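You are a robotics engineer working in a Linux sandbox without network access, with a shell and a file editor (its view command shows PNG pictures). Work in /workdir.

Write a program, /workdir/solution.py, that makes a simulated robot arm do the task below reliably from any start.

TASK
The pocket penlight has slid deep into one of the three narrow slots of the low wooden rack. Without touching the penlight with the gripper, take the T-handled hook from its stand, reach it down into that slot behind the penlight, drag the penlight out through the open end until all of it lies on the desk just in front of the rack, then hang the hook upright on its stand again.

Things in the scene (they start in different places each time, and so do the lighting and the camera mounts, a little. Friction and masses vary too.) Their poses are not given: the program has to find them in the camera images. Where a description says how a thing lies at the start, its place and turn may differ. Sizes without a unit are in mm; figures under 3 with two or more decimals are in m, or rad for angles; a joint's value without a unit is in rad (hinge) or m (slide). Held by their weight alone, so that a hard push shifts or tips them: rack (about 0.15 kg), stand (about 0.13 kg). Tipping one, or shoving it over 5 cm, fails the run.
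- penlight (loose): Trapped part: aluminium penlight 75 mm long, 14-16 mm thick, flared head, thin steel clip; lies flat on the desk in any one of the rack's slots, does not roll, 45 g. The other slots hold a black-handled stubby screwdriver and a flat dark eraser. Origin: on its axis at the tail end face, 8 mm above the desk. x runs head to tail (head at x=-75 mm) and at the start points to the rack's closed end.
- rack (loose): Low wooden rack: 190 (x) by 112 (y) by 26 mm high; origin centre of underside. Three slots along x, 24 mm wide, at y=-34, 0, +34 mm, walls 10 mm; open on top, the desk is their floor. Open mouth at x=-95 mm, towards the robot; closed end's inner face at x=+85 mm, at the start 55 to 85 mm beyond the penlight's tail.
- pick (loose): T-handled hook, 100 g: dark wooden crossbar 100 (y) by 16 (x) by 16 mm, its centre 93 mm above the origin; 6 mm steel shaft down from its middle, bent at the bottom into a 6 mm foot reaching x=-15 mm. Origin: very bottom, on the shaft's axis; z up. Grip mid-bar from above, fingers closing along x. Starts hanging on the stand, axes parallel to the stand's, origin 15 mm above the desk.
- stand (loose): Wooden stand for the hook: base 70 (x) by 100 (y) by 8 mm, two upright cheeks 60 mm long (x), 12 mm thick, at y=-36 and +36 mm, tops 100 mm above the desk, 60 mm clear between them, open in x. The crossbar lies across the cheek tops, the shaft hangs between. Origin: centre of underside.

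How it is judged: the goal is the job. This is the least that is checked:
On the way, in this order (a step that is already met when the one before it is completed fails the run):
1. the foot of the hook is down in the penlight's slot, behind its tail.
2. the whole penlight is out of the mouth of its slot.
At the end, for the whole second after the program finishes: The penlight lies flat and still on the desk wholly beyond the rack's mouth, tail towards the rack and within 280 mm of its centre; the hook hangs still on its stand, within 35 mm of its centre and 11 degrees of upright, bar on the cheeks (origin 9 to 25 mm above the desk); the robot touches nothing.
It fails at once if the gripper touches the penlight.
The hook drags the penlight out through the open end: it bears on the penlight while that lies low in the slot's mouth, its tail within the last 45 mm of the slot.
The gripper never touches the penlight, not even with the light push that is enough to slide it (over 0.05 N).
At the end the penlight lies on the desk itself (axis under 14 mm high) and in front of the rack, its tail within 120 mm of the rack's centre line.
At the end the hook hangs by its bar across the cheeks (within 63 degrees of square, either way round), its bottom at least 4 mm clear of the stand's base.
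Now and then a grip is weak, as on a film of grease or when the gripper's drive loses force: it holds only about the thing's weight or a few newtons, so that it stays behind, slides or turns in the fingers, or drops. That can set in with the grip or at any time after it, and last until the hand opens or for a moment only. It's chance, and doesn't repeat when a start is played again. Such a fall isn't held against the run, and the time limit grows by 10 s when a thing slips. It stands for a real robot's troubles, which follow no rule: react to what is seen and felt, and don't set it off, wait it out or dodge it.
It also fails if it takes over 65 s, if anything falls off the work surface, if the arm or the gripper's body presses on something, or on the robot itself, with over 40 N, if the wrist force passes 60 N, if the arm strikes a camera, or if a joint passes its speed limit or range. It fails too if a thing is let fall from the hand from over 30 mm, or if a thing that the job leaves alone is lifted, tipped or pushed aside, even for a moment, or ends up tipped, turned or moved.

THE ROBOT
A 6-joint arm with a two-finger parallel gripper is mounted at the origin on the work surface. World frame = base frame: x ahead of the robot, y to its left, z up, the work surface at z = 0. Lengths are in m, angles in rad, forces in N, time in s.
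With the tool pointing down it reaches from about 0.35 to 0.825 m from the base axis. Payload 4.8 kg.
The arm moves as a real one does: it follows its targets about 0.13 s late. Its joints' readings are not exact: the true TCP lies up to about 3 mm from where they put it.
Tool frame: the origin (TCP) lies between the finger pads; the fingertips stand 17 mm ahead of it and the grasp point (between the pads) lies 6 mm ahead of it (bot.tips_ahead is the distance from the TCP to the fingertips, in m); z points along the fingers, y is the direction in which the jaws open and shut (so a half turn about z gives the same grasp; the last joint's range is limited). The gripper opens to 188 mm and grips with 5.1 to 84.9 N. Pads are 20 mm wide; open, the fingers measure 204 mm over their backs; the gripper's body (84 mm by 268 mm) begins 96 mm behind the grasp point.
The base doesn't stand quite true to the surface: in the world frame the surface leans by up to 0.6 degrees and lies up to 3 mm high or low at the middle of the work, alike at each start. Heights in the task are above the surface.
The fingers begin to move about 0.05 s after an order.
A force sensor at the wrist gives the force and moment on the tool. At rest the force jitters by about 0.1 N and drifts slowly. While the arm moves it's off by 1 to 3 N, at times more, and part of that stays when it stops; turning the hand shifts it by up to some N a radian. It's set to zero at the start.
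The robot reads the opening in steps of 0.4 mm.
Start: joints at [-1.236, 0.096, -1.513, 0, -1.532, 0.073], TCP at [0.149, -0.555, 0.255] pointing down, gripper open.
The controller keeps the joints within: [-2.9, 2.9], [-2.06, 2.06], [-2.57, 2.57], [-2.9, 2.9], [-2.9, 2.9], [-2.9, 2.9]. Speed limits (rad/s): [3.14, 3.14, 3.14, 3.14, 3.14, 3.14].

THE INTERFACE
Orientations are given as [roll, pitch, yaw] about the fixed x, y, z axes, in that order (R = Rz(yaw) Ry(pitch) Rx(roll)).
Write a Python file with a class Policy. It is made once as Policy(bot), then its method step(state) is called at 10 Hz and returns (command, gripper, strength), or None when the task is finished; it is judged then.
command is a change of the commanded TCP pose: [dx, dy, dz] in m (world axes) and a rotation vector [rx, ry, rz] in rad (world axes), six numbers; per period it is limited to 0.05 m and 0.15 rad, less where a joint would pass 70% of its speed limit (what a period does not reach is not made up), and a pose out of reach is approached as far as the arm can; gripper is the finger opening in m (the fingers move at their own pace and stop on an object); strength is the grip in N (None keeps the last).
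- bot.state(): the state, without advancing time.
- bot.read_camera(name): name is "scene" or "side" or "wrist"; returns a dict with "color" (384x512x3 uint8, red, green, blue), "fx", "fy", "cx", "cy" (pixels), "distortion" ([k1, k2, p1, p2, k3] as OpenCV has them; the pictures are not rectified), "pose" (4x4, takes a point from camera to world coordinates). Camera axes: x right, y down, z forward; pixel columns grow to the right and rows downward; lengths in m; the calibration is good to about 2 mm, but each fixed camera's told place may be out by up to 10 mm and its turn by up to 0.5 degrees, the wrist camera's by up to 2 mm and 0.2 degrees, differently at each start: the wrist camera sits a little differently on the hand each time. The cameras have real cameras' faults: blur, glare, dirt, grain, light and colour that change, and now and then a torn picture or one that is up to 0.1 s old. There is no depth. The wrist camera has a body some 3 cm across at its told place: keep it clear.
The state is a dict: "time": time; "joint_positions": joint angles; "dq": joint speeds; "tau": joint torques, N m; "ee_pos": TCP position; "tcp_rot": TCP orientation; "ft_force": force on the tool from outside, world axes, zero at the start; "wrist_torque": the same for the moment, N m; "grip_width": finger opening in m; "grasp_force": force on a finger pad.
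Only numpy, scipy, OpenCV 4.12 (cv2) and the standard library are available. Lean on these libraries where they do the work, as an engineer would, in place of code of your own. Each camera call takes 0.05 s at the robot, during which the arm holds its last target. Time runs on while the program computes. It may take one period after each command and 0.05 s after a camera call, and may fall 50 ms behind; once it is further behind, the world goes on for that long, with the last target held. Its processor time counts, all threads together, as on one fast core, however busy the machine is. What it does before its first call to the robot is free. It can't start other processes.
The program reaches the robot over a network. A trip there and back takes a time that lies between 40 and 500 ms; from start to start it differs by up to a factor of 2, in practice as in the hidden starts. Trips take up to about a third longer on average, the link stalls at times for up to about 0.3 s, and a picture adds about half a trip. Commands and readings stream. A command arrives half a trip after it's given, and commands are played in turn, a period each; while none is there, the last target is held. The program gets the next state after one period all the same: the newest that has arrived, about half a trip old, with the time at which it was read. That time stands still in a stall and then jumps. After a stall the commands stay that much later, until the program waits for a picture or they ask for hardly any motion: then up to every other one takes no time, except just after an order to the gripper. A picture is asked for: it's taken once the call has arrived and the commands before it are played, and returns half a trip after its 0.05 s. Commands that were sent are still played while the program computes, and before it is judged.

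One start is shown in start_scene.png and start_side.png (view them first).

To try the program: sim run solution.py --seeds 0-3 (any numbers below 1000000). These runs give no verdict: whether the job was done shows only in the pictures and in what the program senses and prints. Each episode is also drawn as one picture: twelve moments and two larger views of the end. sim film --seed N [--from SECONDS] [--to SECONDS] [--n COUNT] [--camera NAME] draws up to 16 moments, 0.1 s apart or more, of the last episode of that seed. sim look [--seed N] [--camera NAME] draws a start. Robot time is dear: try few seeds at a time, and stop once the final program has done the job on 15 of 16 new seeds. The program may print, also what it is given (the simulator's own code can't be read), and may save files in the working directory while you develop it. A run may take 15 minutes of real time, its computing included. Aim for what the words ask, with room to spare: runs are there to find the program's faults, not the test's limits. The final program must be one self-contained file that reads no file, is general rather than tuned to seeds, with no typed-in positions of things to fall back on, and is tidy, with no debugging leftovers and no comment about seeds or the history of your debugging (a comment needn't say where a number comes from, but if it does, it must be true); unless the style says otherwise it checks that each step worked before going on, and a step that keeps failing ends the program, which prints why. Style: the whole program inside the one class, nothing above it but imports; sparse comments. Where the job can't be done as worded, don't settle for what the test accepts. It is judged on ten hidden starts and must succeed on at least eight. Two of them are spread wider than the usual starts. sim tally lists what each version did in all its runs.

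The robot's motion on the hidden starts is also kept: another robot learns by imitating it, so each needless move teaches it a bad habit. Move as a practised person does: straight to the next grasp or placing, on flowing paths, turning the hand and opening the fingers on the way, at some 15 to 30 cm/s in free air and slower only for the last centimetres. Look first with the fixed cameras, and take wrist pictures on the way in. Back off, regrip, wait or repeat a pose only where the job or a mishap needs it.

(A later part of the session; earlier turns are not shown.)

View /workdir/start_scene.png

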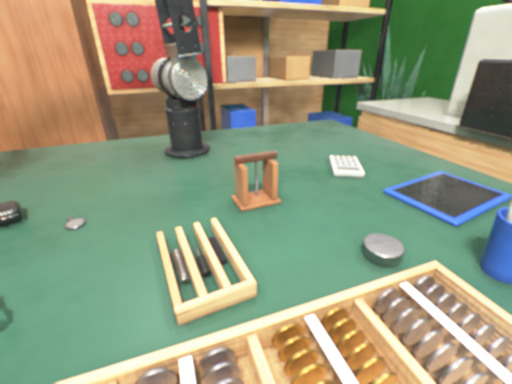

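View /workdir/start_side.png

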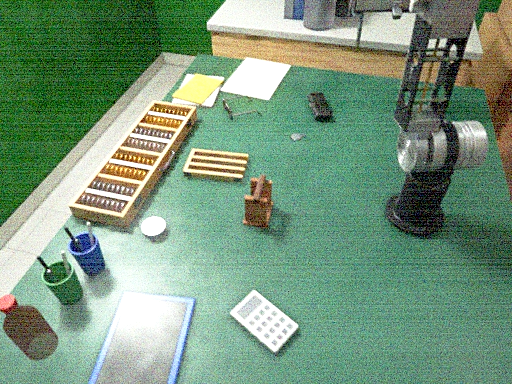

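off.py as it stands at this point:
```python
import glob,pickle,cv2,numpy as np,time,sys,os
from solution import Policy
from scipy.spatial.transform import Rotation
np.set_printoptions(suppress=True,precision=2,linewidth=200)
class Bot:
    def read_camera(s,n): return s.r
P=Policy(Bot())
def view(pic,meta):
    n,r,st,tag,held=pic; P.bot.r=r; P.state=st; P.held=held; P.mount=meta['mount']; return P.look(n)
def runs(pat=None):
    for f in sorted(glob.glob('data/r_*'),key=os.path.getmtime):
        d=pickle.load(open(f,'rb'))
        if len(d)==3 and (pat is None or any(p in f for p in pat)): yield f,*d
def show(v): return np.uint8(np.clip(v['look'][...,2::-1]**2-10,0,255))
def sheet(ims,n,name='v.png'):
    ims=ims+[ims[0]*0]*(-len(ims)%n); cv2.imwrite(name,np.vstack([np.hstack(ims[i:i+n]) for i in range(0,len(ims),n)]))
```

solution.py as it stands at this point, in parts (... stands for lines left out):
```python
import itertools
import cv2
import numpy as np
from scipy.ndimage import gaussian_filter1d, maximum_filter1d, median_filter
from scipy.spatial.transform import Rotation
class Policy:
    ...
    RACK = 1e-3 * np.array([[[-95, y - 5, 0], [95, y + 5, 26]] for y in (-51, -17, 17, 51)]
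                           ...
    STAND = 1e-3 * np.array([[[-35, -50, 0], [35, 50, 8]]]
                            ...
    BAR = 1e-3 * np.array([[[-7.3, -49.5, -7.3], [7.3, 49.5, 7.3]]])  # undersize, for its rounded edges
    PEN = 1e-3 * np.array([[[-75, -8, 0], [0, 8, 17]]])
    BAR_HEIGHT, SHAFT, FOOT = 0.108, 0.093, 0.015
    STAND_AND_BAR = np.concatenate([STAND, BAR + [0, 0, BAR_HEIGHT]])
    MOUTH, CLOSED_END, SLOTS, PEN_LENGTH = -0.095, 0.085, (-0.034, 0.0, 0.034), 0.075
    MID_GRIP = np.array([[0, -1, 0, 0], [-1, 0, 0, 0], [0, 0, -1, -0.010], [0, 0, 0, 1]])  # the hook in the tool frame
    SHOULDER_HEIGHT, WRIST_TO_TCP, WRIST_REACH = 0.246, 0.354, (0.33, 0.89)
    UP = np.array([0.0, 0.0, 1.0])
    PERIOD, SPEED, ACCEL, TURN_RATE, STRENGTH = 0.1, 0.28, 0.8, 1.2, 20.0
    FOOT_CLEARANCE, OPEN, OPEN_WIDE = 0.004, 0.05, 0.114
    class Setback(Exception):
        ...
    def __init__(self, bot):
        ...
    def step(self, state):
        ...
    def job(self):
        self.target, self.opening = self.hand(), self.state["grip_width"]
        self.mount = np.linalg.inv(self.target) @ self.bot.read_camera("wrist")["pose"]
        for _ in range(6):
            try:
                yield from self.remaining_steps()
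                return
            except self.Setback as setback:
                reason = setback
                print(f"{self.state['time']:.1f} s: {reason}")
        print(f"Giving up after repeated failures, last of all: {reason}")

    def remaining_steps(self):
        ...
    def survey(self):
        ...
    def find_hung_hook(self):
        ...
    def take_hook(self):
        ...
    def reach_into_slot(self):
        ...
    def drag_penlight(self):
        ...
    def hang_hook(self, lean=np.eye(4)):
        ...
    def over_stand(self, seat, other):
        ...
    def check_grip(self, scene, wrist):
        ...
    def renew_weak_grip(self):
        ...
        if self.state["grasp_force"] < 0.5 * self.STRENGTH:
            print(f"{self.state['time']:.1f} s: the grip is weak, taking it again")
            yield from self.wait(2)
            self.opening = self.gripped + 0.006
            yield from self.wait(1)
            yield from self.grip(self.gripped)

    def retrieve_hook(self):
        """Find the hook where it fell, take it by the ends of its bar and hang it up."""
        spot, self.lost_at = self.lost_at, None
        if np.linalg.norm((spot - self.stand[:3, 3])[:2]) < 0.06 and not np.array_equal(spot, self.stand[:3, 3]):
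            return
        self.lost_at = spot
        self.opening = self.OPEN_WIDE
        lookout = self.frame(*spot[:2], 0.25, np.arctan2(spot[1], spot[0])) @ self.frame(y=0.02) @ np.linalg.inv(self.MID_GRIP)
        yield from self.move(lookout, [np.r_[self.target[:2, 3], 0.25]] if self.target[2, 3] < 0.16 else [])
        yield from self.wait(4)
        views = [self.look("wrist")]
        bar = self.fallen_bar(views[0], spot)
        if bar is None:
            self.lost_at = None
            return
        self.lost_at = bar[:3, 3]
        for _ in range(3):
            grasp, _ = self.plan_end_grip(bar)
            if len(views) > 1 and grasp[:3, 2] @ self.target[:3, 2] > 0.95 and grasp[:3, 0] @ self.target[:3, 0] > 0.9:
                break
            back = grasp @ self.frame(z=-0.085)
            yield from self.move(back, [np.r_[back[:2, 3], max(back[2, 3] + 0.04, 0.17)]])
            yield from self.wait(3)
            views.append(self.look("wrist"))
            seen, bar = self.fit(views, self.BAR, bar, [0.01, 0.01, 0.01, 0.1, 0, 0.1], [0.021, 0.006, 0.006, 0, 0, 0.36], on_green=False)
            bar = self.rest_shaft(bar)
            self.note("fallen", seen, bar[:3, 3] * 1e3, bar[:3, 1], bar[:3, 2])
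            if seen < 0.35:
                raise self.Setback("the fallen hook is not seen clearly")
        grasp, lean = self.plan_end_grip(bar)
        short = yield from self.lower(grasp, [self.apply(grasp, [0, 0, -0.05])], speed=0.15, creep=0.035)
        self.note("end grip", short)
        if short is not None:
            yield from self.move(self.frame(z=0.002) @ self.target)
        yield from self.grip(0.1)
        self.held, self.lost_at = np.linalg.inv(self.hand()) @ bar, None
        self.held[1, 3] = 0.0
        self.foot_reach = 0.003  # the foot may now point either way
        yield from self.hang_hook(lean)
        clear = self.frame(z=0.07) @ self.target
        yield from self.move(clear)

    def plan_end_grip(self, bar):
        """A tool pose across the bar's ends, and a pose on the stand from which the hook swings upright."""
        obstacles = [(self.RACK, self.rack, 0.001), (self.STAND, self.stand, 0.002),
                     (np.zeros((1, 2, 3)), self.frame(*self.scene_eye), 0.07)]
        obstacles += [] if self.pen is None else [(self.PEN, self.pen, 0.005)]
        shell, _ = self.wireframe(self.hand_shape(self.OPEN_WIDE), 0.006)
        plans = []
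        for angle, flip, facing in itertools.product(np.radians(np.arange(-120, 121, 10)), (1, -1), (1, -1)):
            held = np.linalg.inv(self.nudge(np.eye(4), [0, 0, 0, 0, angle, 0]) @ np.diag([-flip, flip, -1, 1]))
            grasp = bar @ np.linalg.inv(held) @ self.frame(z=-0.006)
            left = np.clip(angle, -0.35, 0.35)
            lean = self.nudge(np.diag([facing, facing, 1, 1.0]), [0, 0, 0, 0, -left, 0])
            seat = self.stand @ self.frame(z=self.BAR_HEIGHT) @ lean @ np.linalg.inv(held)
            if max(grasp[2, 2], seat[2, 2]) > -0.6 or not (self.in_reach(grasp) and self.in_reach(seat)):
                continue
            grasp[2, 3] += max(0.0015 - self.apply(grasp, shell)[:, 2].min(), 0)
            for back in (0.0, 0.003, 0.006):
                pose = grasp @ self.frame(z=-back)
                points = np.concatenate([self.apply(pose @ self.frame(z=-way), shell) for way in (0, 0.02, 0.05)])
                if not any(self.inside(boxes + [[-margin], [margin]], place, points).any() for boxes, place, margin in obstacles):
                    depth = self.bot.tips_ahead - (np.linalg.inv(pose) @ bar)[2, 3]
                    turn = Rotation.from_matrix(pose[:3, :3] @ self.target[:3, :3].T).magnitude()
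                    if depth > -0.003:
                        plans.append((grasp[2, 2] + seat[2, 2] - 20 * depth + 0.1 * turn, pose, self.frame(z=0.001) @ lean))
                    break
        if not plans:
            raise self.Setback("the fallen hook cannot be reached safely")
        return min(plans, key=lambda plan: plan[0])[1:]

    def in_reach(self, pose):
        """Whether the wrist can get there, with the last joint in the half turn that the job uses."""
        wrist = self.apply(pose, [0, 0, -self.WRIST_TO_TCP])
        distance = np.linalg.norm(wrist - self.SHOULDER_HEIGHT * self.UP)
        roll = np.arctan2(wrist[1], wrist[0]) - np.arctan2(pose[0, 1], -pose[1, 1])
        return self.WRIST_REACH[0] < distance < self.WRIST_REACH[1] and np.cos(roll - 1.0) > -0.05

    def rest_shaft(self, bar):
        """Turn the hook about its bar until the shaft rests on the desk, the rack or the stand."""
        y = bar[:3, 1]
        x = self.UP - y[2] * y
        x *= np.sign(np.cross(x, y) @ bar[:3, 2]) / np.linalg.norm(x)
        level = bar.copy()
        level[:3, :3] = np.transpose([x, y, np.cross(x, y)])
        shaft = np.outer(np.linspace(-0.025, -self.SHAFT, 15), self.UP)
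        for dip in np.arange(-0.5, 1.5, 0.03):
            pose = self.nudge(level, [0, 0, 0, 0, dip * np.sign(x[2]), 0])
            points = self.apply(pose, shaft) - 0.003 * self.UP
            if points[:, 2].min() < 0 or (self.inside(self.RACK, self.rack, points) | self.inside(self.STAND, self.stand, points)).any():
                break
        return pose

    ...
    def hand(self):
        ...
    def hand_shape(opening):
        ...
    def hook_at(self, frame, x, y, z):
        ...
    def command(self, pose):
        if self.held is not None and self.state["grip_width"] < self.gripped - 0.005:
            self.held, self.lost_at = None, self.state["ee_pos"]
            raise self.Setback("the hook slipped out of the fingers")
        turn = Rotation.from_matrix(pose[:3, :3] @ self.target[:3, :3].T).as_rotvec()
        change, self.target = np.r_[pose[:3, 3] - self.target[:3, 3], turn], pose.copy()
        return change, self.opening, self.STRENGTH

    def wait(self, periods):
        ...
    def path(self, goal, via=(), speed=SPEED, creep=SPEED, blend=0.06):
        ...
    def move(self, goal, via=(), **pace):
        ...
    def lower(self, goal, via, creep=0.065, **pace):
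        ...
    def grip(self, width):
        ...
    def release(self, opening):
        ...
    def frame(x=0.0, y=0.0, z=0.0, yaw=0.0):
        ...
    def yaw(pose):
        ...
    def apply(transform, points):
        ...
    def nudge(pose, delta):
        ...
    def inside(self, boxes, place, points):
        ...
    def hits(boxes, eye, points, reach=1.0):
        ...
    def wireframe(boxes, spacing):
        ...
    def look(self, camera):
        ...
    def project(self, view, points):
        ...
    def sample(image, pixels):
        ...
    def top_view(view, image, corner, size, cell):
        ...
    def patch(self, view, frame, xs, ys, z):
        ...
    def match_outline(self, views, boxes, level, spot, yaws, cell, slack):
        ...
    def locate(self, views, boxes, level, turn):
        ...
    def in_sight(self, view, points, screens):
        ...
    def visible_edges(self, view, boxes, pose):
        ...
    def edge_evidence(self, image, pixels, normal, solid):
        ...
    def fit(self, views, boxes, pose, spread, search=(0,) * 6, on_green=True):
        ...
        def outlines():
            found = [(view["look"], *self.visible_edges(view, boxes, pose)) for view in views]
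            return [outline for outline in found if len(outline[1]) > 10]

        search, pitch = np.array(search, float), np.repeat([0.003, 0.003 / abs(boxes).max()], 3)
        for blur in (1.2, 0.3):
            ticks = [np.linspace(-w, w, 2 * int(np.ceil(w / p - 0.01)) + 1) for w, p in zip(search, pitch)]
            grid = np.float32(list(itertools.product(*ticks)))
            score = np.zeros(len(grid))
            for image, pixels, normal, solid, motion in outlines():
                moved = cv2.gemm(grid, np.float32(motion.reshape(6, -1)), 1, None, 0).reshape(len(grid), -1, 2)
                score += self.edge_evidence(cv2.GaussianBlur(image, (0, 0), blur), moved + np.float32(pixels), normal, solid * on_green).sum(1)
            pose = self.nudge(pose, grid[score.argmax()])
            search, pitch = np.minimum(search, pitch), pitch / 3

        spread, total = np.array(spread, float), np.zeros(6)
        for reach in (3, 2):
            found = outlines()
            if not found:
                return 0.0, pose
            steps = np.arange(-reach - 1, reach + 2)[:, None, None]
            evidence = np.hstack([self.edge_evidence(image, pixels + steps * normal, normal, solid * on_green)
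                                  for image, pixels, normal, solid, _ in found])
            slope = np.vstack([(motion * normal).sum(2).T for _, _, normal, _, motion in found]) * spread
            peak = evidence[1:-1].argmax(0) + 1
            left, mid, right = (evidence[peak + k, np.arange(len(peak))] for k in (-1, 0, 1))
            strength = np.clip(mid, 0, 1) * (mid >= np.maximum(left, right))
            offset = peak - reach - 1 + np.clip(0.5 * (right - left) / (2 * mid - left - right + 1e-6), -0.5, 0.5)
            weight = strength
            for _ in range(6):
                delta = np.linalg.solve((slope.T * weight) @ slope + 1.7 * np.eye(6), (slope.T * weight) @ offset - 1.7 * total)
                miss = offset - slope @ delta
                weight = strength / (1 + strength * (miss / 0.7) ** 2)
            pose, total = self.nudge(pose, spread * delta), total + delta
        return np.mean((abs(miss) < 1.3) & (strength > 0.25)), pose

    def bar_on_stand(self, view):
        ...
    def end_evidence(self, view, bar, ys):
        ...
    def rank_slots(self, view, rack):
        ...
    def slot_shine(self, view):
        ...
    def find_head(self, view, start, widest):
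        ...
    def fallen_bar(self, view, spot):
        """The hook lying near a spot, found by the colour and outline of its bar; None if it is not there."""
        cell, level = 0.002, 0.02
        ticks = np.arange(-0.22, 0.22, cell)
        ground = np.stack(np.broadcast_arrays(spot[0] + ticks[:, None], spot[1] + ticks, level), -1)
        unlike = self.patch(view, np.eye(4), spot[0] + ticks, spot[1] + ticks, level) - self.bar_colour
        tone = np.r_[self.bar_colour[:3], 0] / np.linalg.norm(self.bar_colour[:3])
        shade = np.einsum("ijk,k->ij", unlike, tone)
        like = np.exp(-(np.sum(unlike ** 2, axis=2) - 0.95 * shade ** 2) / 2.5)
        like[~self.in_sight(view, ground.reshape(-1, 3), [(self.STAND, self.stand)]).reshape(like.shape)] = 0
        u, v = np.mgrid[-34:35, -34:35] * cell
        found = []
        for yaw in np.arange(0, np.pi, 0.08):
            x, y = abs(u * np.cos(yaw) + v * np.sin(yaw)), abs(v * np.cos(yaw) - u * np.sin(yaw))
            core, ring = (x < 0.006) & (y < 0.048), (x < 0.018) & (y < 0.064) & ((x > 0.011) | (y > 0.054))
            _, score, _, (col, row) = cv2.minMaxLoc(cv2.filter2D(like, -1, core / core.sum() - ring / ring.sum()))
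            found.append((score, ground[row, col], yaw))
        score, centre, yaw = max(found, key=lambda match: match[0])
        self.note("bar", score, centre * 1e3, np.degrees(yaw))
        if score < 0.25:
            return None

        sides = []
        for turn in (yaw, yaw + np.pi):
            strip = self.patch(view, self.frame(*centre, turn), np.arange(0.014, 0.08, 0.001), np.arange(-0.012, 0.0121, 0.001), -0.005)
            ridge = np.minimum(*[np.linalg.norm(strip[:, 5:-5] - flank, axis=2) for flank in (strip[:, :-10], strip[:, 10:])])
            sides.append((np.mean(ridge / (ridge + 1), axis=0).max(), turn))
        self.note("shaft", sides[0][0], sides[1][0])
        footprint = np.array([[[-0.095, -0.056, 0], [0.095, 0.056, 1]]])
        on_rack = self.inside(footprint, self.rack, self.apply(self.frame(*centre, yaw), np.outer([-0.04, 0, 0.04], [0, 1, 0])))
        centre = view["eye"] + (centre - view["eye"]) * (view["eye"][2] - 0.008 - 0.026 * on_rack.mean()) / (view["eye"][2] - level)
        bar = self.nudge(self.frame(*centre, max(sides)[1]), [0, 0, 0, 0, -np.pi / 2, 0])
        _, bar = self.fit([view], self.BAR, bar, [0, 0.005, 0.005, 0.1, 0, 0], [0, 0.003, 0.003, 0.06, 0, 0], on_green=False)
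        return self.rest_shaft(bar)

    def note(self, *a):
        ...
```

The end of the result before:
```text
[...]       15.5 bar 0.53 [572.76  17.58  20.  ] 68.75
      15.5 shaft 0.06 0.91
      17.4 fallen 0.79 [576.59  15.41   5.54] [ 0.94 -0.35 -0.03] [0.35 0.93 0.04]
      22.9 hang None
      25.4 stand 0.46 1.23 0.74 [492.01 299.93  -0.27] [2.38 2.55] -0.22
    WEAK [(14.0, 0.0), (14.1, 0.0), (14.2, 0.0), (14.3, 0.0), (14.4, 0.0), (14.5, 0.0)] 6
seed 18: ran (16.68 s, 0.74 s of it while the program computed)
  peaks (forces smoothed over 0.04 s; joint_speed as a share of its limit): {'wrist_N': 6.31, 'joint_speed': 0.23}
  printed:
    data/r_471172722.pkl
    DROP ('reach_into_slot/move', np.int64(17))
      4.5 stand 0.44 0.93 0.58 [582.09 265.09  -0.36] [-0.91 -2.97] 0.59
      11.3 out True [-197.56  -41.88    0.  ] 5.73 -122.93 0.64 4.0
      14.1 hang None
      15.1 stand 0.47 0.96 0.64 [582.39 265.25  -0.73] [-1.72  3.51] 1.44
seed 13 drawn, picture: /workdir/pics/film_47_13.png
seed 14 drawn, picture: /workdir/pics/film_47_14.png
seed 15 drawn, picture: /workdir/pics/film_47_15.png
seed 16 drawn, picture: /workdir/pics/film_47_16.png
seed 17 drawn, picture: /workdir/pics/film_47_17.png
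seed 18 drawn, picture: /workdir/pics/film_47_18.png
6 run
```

```bash
cd /workdir; cat > t8.py <<'E'
from off import *
ims=[]
for f,log,pics,meta in runs(sys.argv[1:]):
    p=[p for p in pics if p[3]=='retrieve_hook' and p[0]=='wrist'][:2]
    ims+=[np.ascontiguousarray(q[1]['color'][:320,:,::-1]) for q in p]+[np.zeros((320,512,3),np.uint8)]*(2-len(p))
sheet(ims,4)
E
python3 t8.py 427792564 428064192 427710226 427884098 464669705
```

View /workdir/v.png

View /workdir/pics/film_47_17.png

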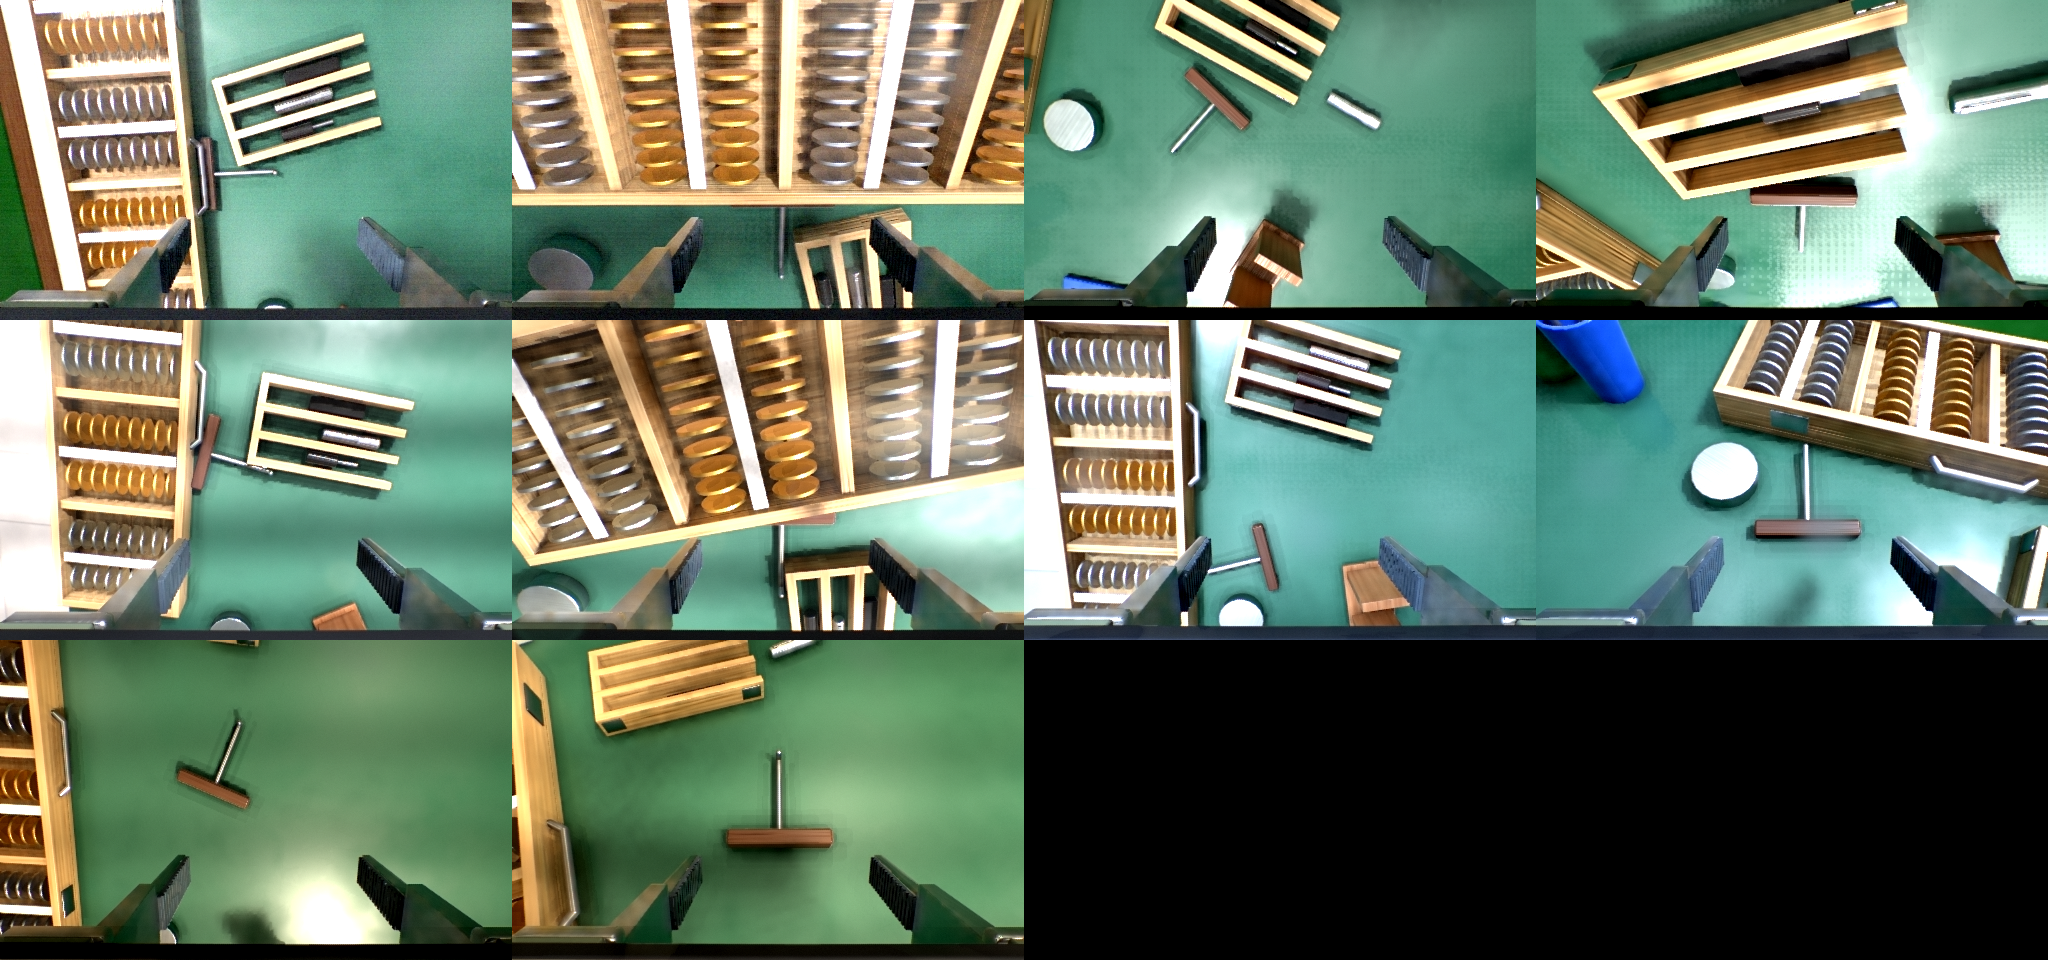

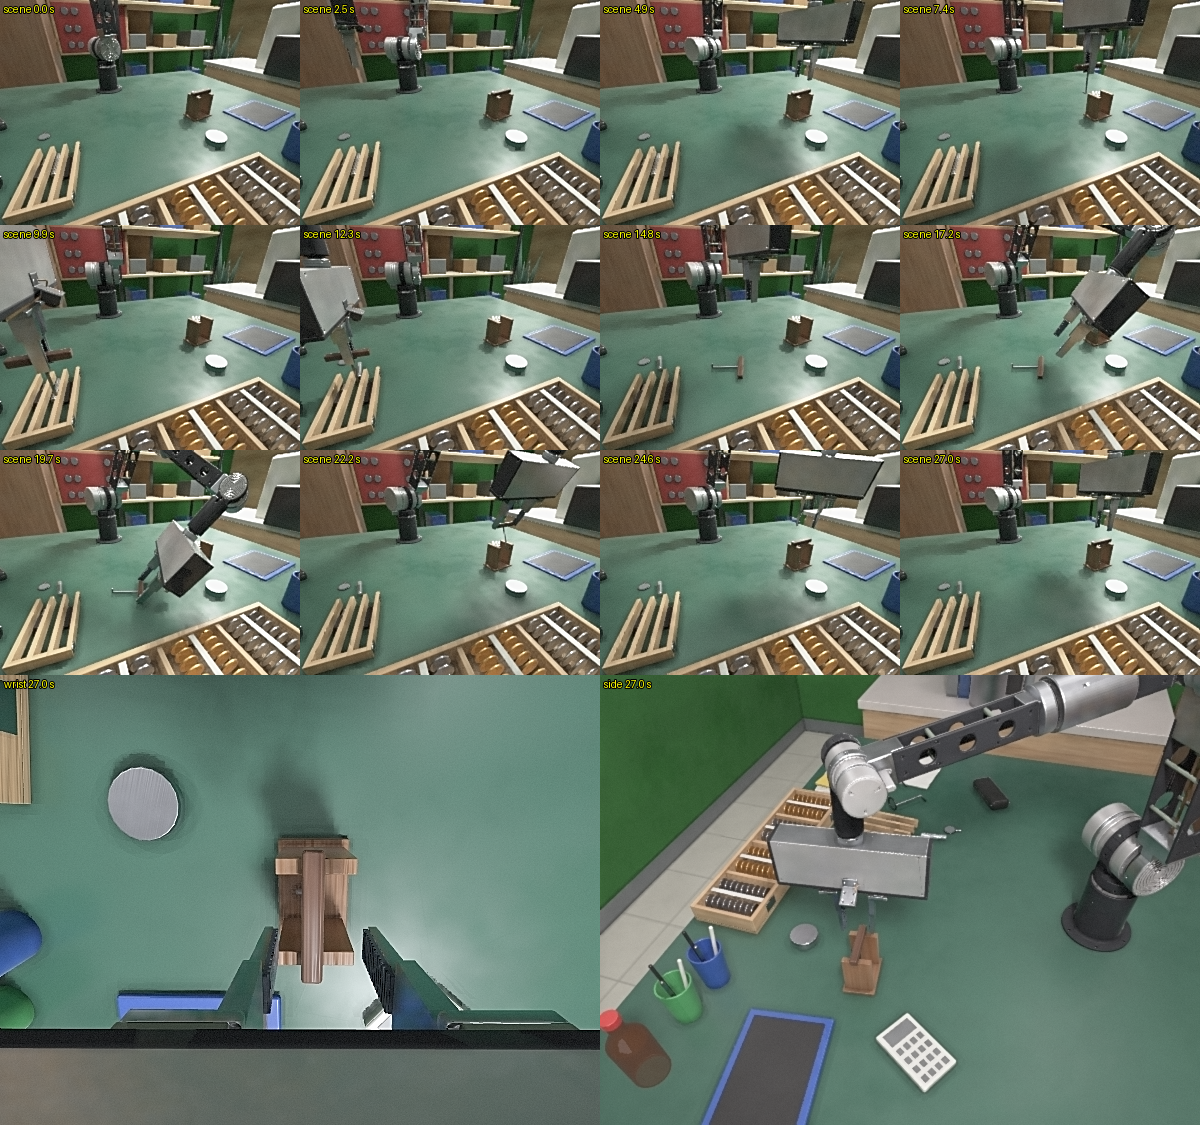

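```bash
cd /workdir; python3 - <<'E'
s=open('solution.py').read()
a=s.index('    def retrieve_hook'); b=s.index('    def in_reach')
s=s[:a]+'''    def retrieve_hook(self):
        """Find the hook where it fell, take it by the ends of its bar and hang it up."""
        self.opening = self.OPEN_WIDE
        x, y, _ = self.lost_at
        lookout = self.frame(x, y, 0.25, np.arctan2(y, x)) @ np.linalg.inv(self.MID_GRIP)
        yield from self.move(lookout, [np.r_[self.target[:2, 3], 0.25]] if self.target[2, 3] < 0.16 else [])
        yield from self.wait(4)
        overview = self.look("wrist")
        bar = self.fallen_bar(overview, self.lost_at)
        if bar is None:
            self.lost_at = None
            return
        held, lean = self.plan_end_grip(bar, overview)
        back = bar @ np.linalg.inv(held) @ self.frame(z=-0.085)
        yield from self.move(back, [np.r_[back[:2, 3], 0.18]])
        yield from self.wait(3)
        seen, closer = self.fit([self.look("wrist")], self.BAR, bar, [0, 0.005, 0.005, 0.05, 0, 0], [0, 0.006, 0.006, 0.06, 0, 0], on_green=False)
        self.note("fallen", seen, closer[:3, 3] * 1e3, (closer - bar)[:3, 3] * 1e3, bar[:3, 1], bar[:3, 2])
        bar = closer if seen > 0.55 else bar
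        grasp = bar @ np.linalg.inv(held)
        short = yield from self.lower(grasp, [], speed=0.12, creep=0.035)
        self.note("end grip", short)
        try:
            if short is not None:
                yield from self.move(self.frame(z=0.002) @ self.target)
                if short > 0.006:
                    raise self.Setback("something is in the way of the fallen hook")
            yield from self.grip(0.1)
        except self.Setback:
            yield from self.move(back)
            raise
        self.held, self.lost_at = np.linalg.inv(self.hand()) @ bar, None
        self.held[1, 3] = 0.0
        self.foot_reach = 0.003  # the foot may now point either way
        yield from self.hang_hook(lean)
        yield from self.move(self.frame(z=0.07) @ self.target)

    def plan_end_grip(self, bar, view):
        """The hook's pose in a hand that spans its bar, and a lean on the stand from which it swings upright."""
        obstacles = [(self.RACK, self.rack, 0.001), (self.STAND, self.stand, 0.002),
                     (np.zeros((1, 2, 3)), self.frame(*self.scene_eye), 0.07)]
        obstacles += [] if self.pen is None else [(self.PEN, self.pen, 0.005)]
        known = [(boxes + [[-0.004], [0.004]], place) for boxes, place in ((self.BAR, bar), (self.RACK, self.rack))]
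        shell, _ = self.wireframe(self.hand_shape(self.OPEN_WIDE), 0.008)
        plans = []
        for angle, flip in itertools.product(np.radians(np.arange(-110, 111, 10)), (1, -1)):
            grasp = self.nudge(bar, [0, 0, 0, 0, angle, 0]) @ np.diag([-flip, flip, -1, 1]) @ self.frame(z=-0.008)
            if grasp[2, 2] > -0.7 or not self.in_reach(grasp):
                continue
            grasp[2, 3] += max(0.0015 - self.apply(grasp, shell)[:, 2].min(), 0)
            swept = np.concatenate([self.apply(grasp @ self.frame(z=-way), shell) for way in (0, 0.02, 0.05)])
            if any(self.inside(boxes + [[-margin], [margin]], place, swept).any() for boxes, place, margin in obstacles):
                continue
            low = swept[swept[:, 2] < 0.055]
            under = self.sample(view["wood"], self.project(view, low)[None])[0] * self.in_sight(view, low, known) - 1e-9
            under[~self.in_sight(view, low, known)] = -1
            if np.mean(under > 0.03) > 0.2:
                continue
            held = np.linalg.inv(grasp) @ bar
            effort = 3 * np.mean(under > -0.03) + grasp[2, 2] + 0.1 * Rotation.from_matrix(grasp[:3, :3] @ self.target[:3, :3].T).magnitude()
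            for swing, facing in itertools.product((0.35, 0.7), (1, -1)):
                lean = self.nudge(np.diag([facing, facing, 1, 1.0]), [0, 0, 0, 0, -np.clip(angle, -swing, swing), 0])
                seat = self.stand @ self.frame(z=self.BAR_HEIGHT) @ lean @ np.linalg.inv(held)
                if seat[2, 2] < -0.55 and self.in_reach(seat):
                    plans.append((effort + seat[2, 2] + swing - 0.3 * seat[0, 2], held, self.frame(z=0.002) @ lean))
        if not plans:
            raise self.Setback("the fallen hook cannot be reached safely")
        return min(plans, key=lambda plan: plan[0])[1:]

'''+s[b:]
s=s.replace('''            under = self.sample(view["wood"], self.project(view, low)[None])[0] * self.in_sight(view, low, known) - 1e-9
            under[~self.in_sight(view, low, known)] = -1
''','''            under = np.where(self.in_sight(view, low, known), self.sample(view["wood"], self.project(view, low)[None])[0], -1)
''')
a=s.index('    def rest_shaft'); b=s.index('    # Motion')
s=s[:a]+'''    def resting_pose(self, eye, centre, yaw):
        """How the hook lies on the desk and the rack, given the line of sight to its bar and its shaft's direction."""
        def at(height):
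            return self.frame(*(eye + (centre - eye) * (eye[2] - height) / (eye[2] - centre[2])), yaw)

        ys = np.linspace(-0.05, 0.05, 21)
        footprint = np.array([[self.RACK.min((0, 1)), self.RACK.max((0, 1))]])
        over = ys[self.inside(footprint, self.rack, self.apply(at(0.008), np.outer(ys, [0, 1, 0])))]
        pose = at(0.008)
        if len(over):
            edge = over[abs(over).argmin()]
            slope = np.arcsin(0.026 / (0.05 + abs(edge)))
            pose = at(0.034) if abs(edge) < 0.003 else self.nudge(at(0.008 + 0.05 * np.sin(slope)), [0, 0, 0, slope * np.sign(edge), 0, 0])
        shaft = np.outer(np.linspace(-0.025, -self.SHAFT, 15), self.UP)
        for dip in np.arange(-0.5, 1.5, 0.03):
            hook = self.nudge(pose, [0, 0, 0, 0, dip - np.pi / 2, 0])
            points = self.apply(hook, shaft) - 0.003 * self.UP
            if points[:, 2].min() < 0 or self.inside(self.RACK, self.rack, points).any():
                break
        return hook

'''+s[b:]
a=s.index('        footprint = np.array([[[-0.095'); b=s.index('    def note')
s=s[:a]+'''        bar = self.resting_pose(view["eye"], centre, max(sides)[1])
        return self.fit([view], self.BAR, bar, [0, 0.005, 0.005, 0.1, 0, 0], [0, 0.003, 0.003, 0.06, 0, 0], on_green=False)[1]

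'''+s[b:]
s=s.replace('''            self.held, self.lost_at = None, self.state["ee_pos"]
''','''            over_stand = np.linalg.norm((self.hand() - self.stand)[:2, 3]) < 0.05
            self.held, self.lost_at = None, None if over_stand else self.state["ee_pos"]
''')
s=s.replace('''        for _ in range(6):
            try:
                yield from self.remaining_steps()
                return
            except self.Setback as setback:
                reason = setback
                print(f"{self.state['time']:.1f} s: {reason}")
        print(f"Giving up after repeated failures, last of all: {reason}")
''','''        setbacks = []
        while len(setbacks) < 7 and (not setbacks or setbacks.count(setbacks[-1]) < 3):
            try:
                yield from self.remaining_steps()
                return
            except self.Setback as setback:
                setbacks.append(str(setback))
                print(f"{self.state['time']:.1f} s: {setback}")
        print(f"Giving up: {setbacks[-1]}")
''')
s=s.replace("if score < 0.25:","if score < 0.3:")
open('solution.py','w').write(s)
E
cat > t9.py <<'E'
from off import *
P.note=lambda *a: print('   ',*a)
ims=[]
for f,log,pics,meta in runs(sys.argv[1:]):
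    ps=[p for p in pics if p[3]=='retrieve_hook' and p[0]=='wrist']
    if not ps: continue
    for k,x in meta.items(): setattr(P,k,x)
    v=view(ps[0],meta); P.target=v['hand']; print(f); t=time.process_time()
    B=P.fallen_bar(v,v['hand'][:3,3]); im=show(v).copy()
    if B is not None:
        print('   ',B[:3,3]*1e3,B[:3,1],B[:3,2])
        for u in P.project(v,P.apply(B,np.r_[P.wireframes[id(P.BAR)][0][::3],np.outer(np.linspace(0,-.093,20),[0,0,1])])): cv2.circle(im,tuple(np.int32(u+.5)),0,(255,0,255),-1)
        try:
            h,l=P.plan_end_grip(B,v); G=B@np.linalg.inv(h); print('    tool z',G[:3,2],'held',h[:3,3]*1e3,'seat z',(P.stand@l@np.linalg.inv(h))[:3,2],'swing',np.degrees(np.arccos(l[2,2])),time.process_time()-t)
            for u in P.project(v,P.apply(G,P.wireframe(P.hand_shape(.114)[:4],.004)[0])): cv2.circle(im,tuple(np.int32(u+.5)),0,(255,0,0),-1)
        except P.Setback as e: print('   ',e)
    ims.append(im[:320])
sheet(ims,3)
E
python3 t9.py 427792564 428064192 427710226 427884098 464669705
```

View /workdir/v.png

```text
data/r_428064192.pkl
    bar 0.6207093000411987 [754.42 -19.05  20.  ] 0.0
    shaft 0.4916932 0.89329636
    [758.09 -18.6    8.13] [ 0.12 -0.99  0.01] [0.99 0.12 0.07]
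    tool z [-0.1  -0.02 -0.99] held [ 0.41 -0.03 11.88] seat z [ 0.53 -0.37 -0.77] swing 40.10704565915763 0.26435456299999993
data/r_427792564.pkl
    bar 0.5307378768920898 [541.21 125.56  20.  ] 68.75493541569878
    shaft 0.8913718 0.34415326
    [541.46 125.05   8.11] [-0.92  0.38 -0.  ] [-0.38 -0.92  0.07]
    tool z [ 0.11  0.25 -0.96] held [ 1.35  0.01 12.71] seat z [ 0.75 -0.15 -0.64] swing 20.053522829578817 0.21612450800000005
data/r_427884098.pkl
    bar 0.7847771048545837 [758.4   40.93  20.  ] 165.0118449976771
    shaft 0.8496371 0.4414583
    [757.77  40.16   7.86] [-0.2  -0.98  0.  ] [ 0.98 -0.2   0.07]
    tool z [-0.1   0.02 -0.99] held [ 0.41 -0.02 11.87] seat z [ 0.55  0.33 -0.77] swing 40.10704565915763 0.26774064499999994
data/r_427710226.pkl
    bar 0.7800360918045044 [674.63 133.1   20.  ] 13.750987083139757
    shaft 0.85126615 0.13535641
    [675.17 135.97   8.02] [-0.26  0.97  0.  ] [-0.96 -0.26  0.07]
    tool z [ 0.57  0.16 -0.81] held [-3.97  0.01 13.46] seat z [-0.49 -0.1  -0.87] swing 20.053522829578817 0.24749149900000011
data/r_464669705.pkl
    bar 0.5032643675804138 [575.71  16.61  20.  ] 68.75493541569878
    shaft 0.058869 0.9091693
    [576.09  15.93   7.84] [ 0.93 -0.37 -0.  ] [0.37 0.93 0.07]
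    tool z [-0.22 -0.55 -0.81] held [-4.02 -0.   13.54] seat z [-0.49 -0.07 -0.87] swing 20.053522829578817 0.26587256000000004
```

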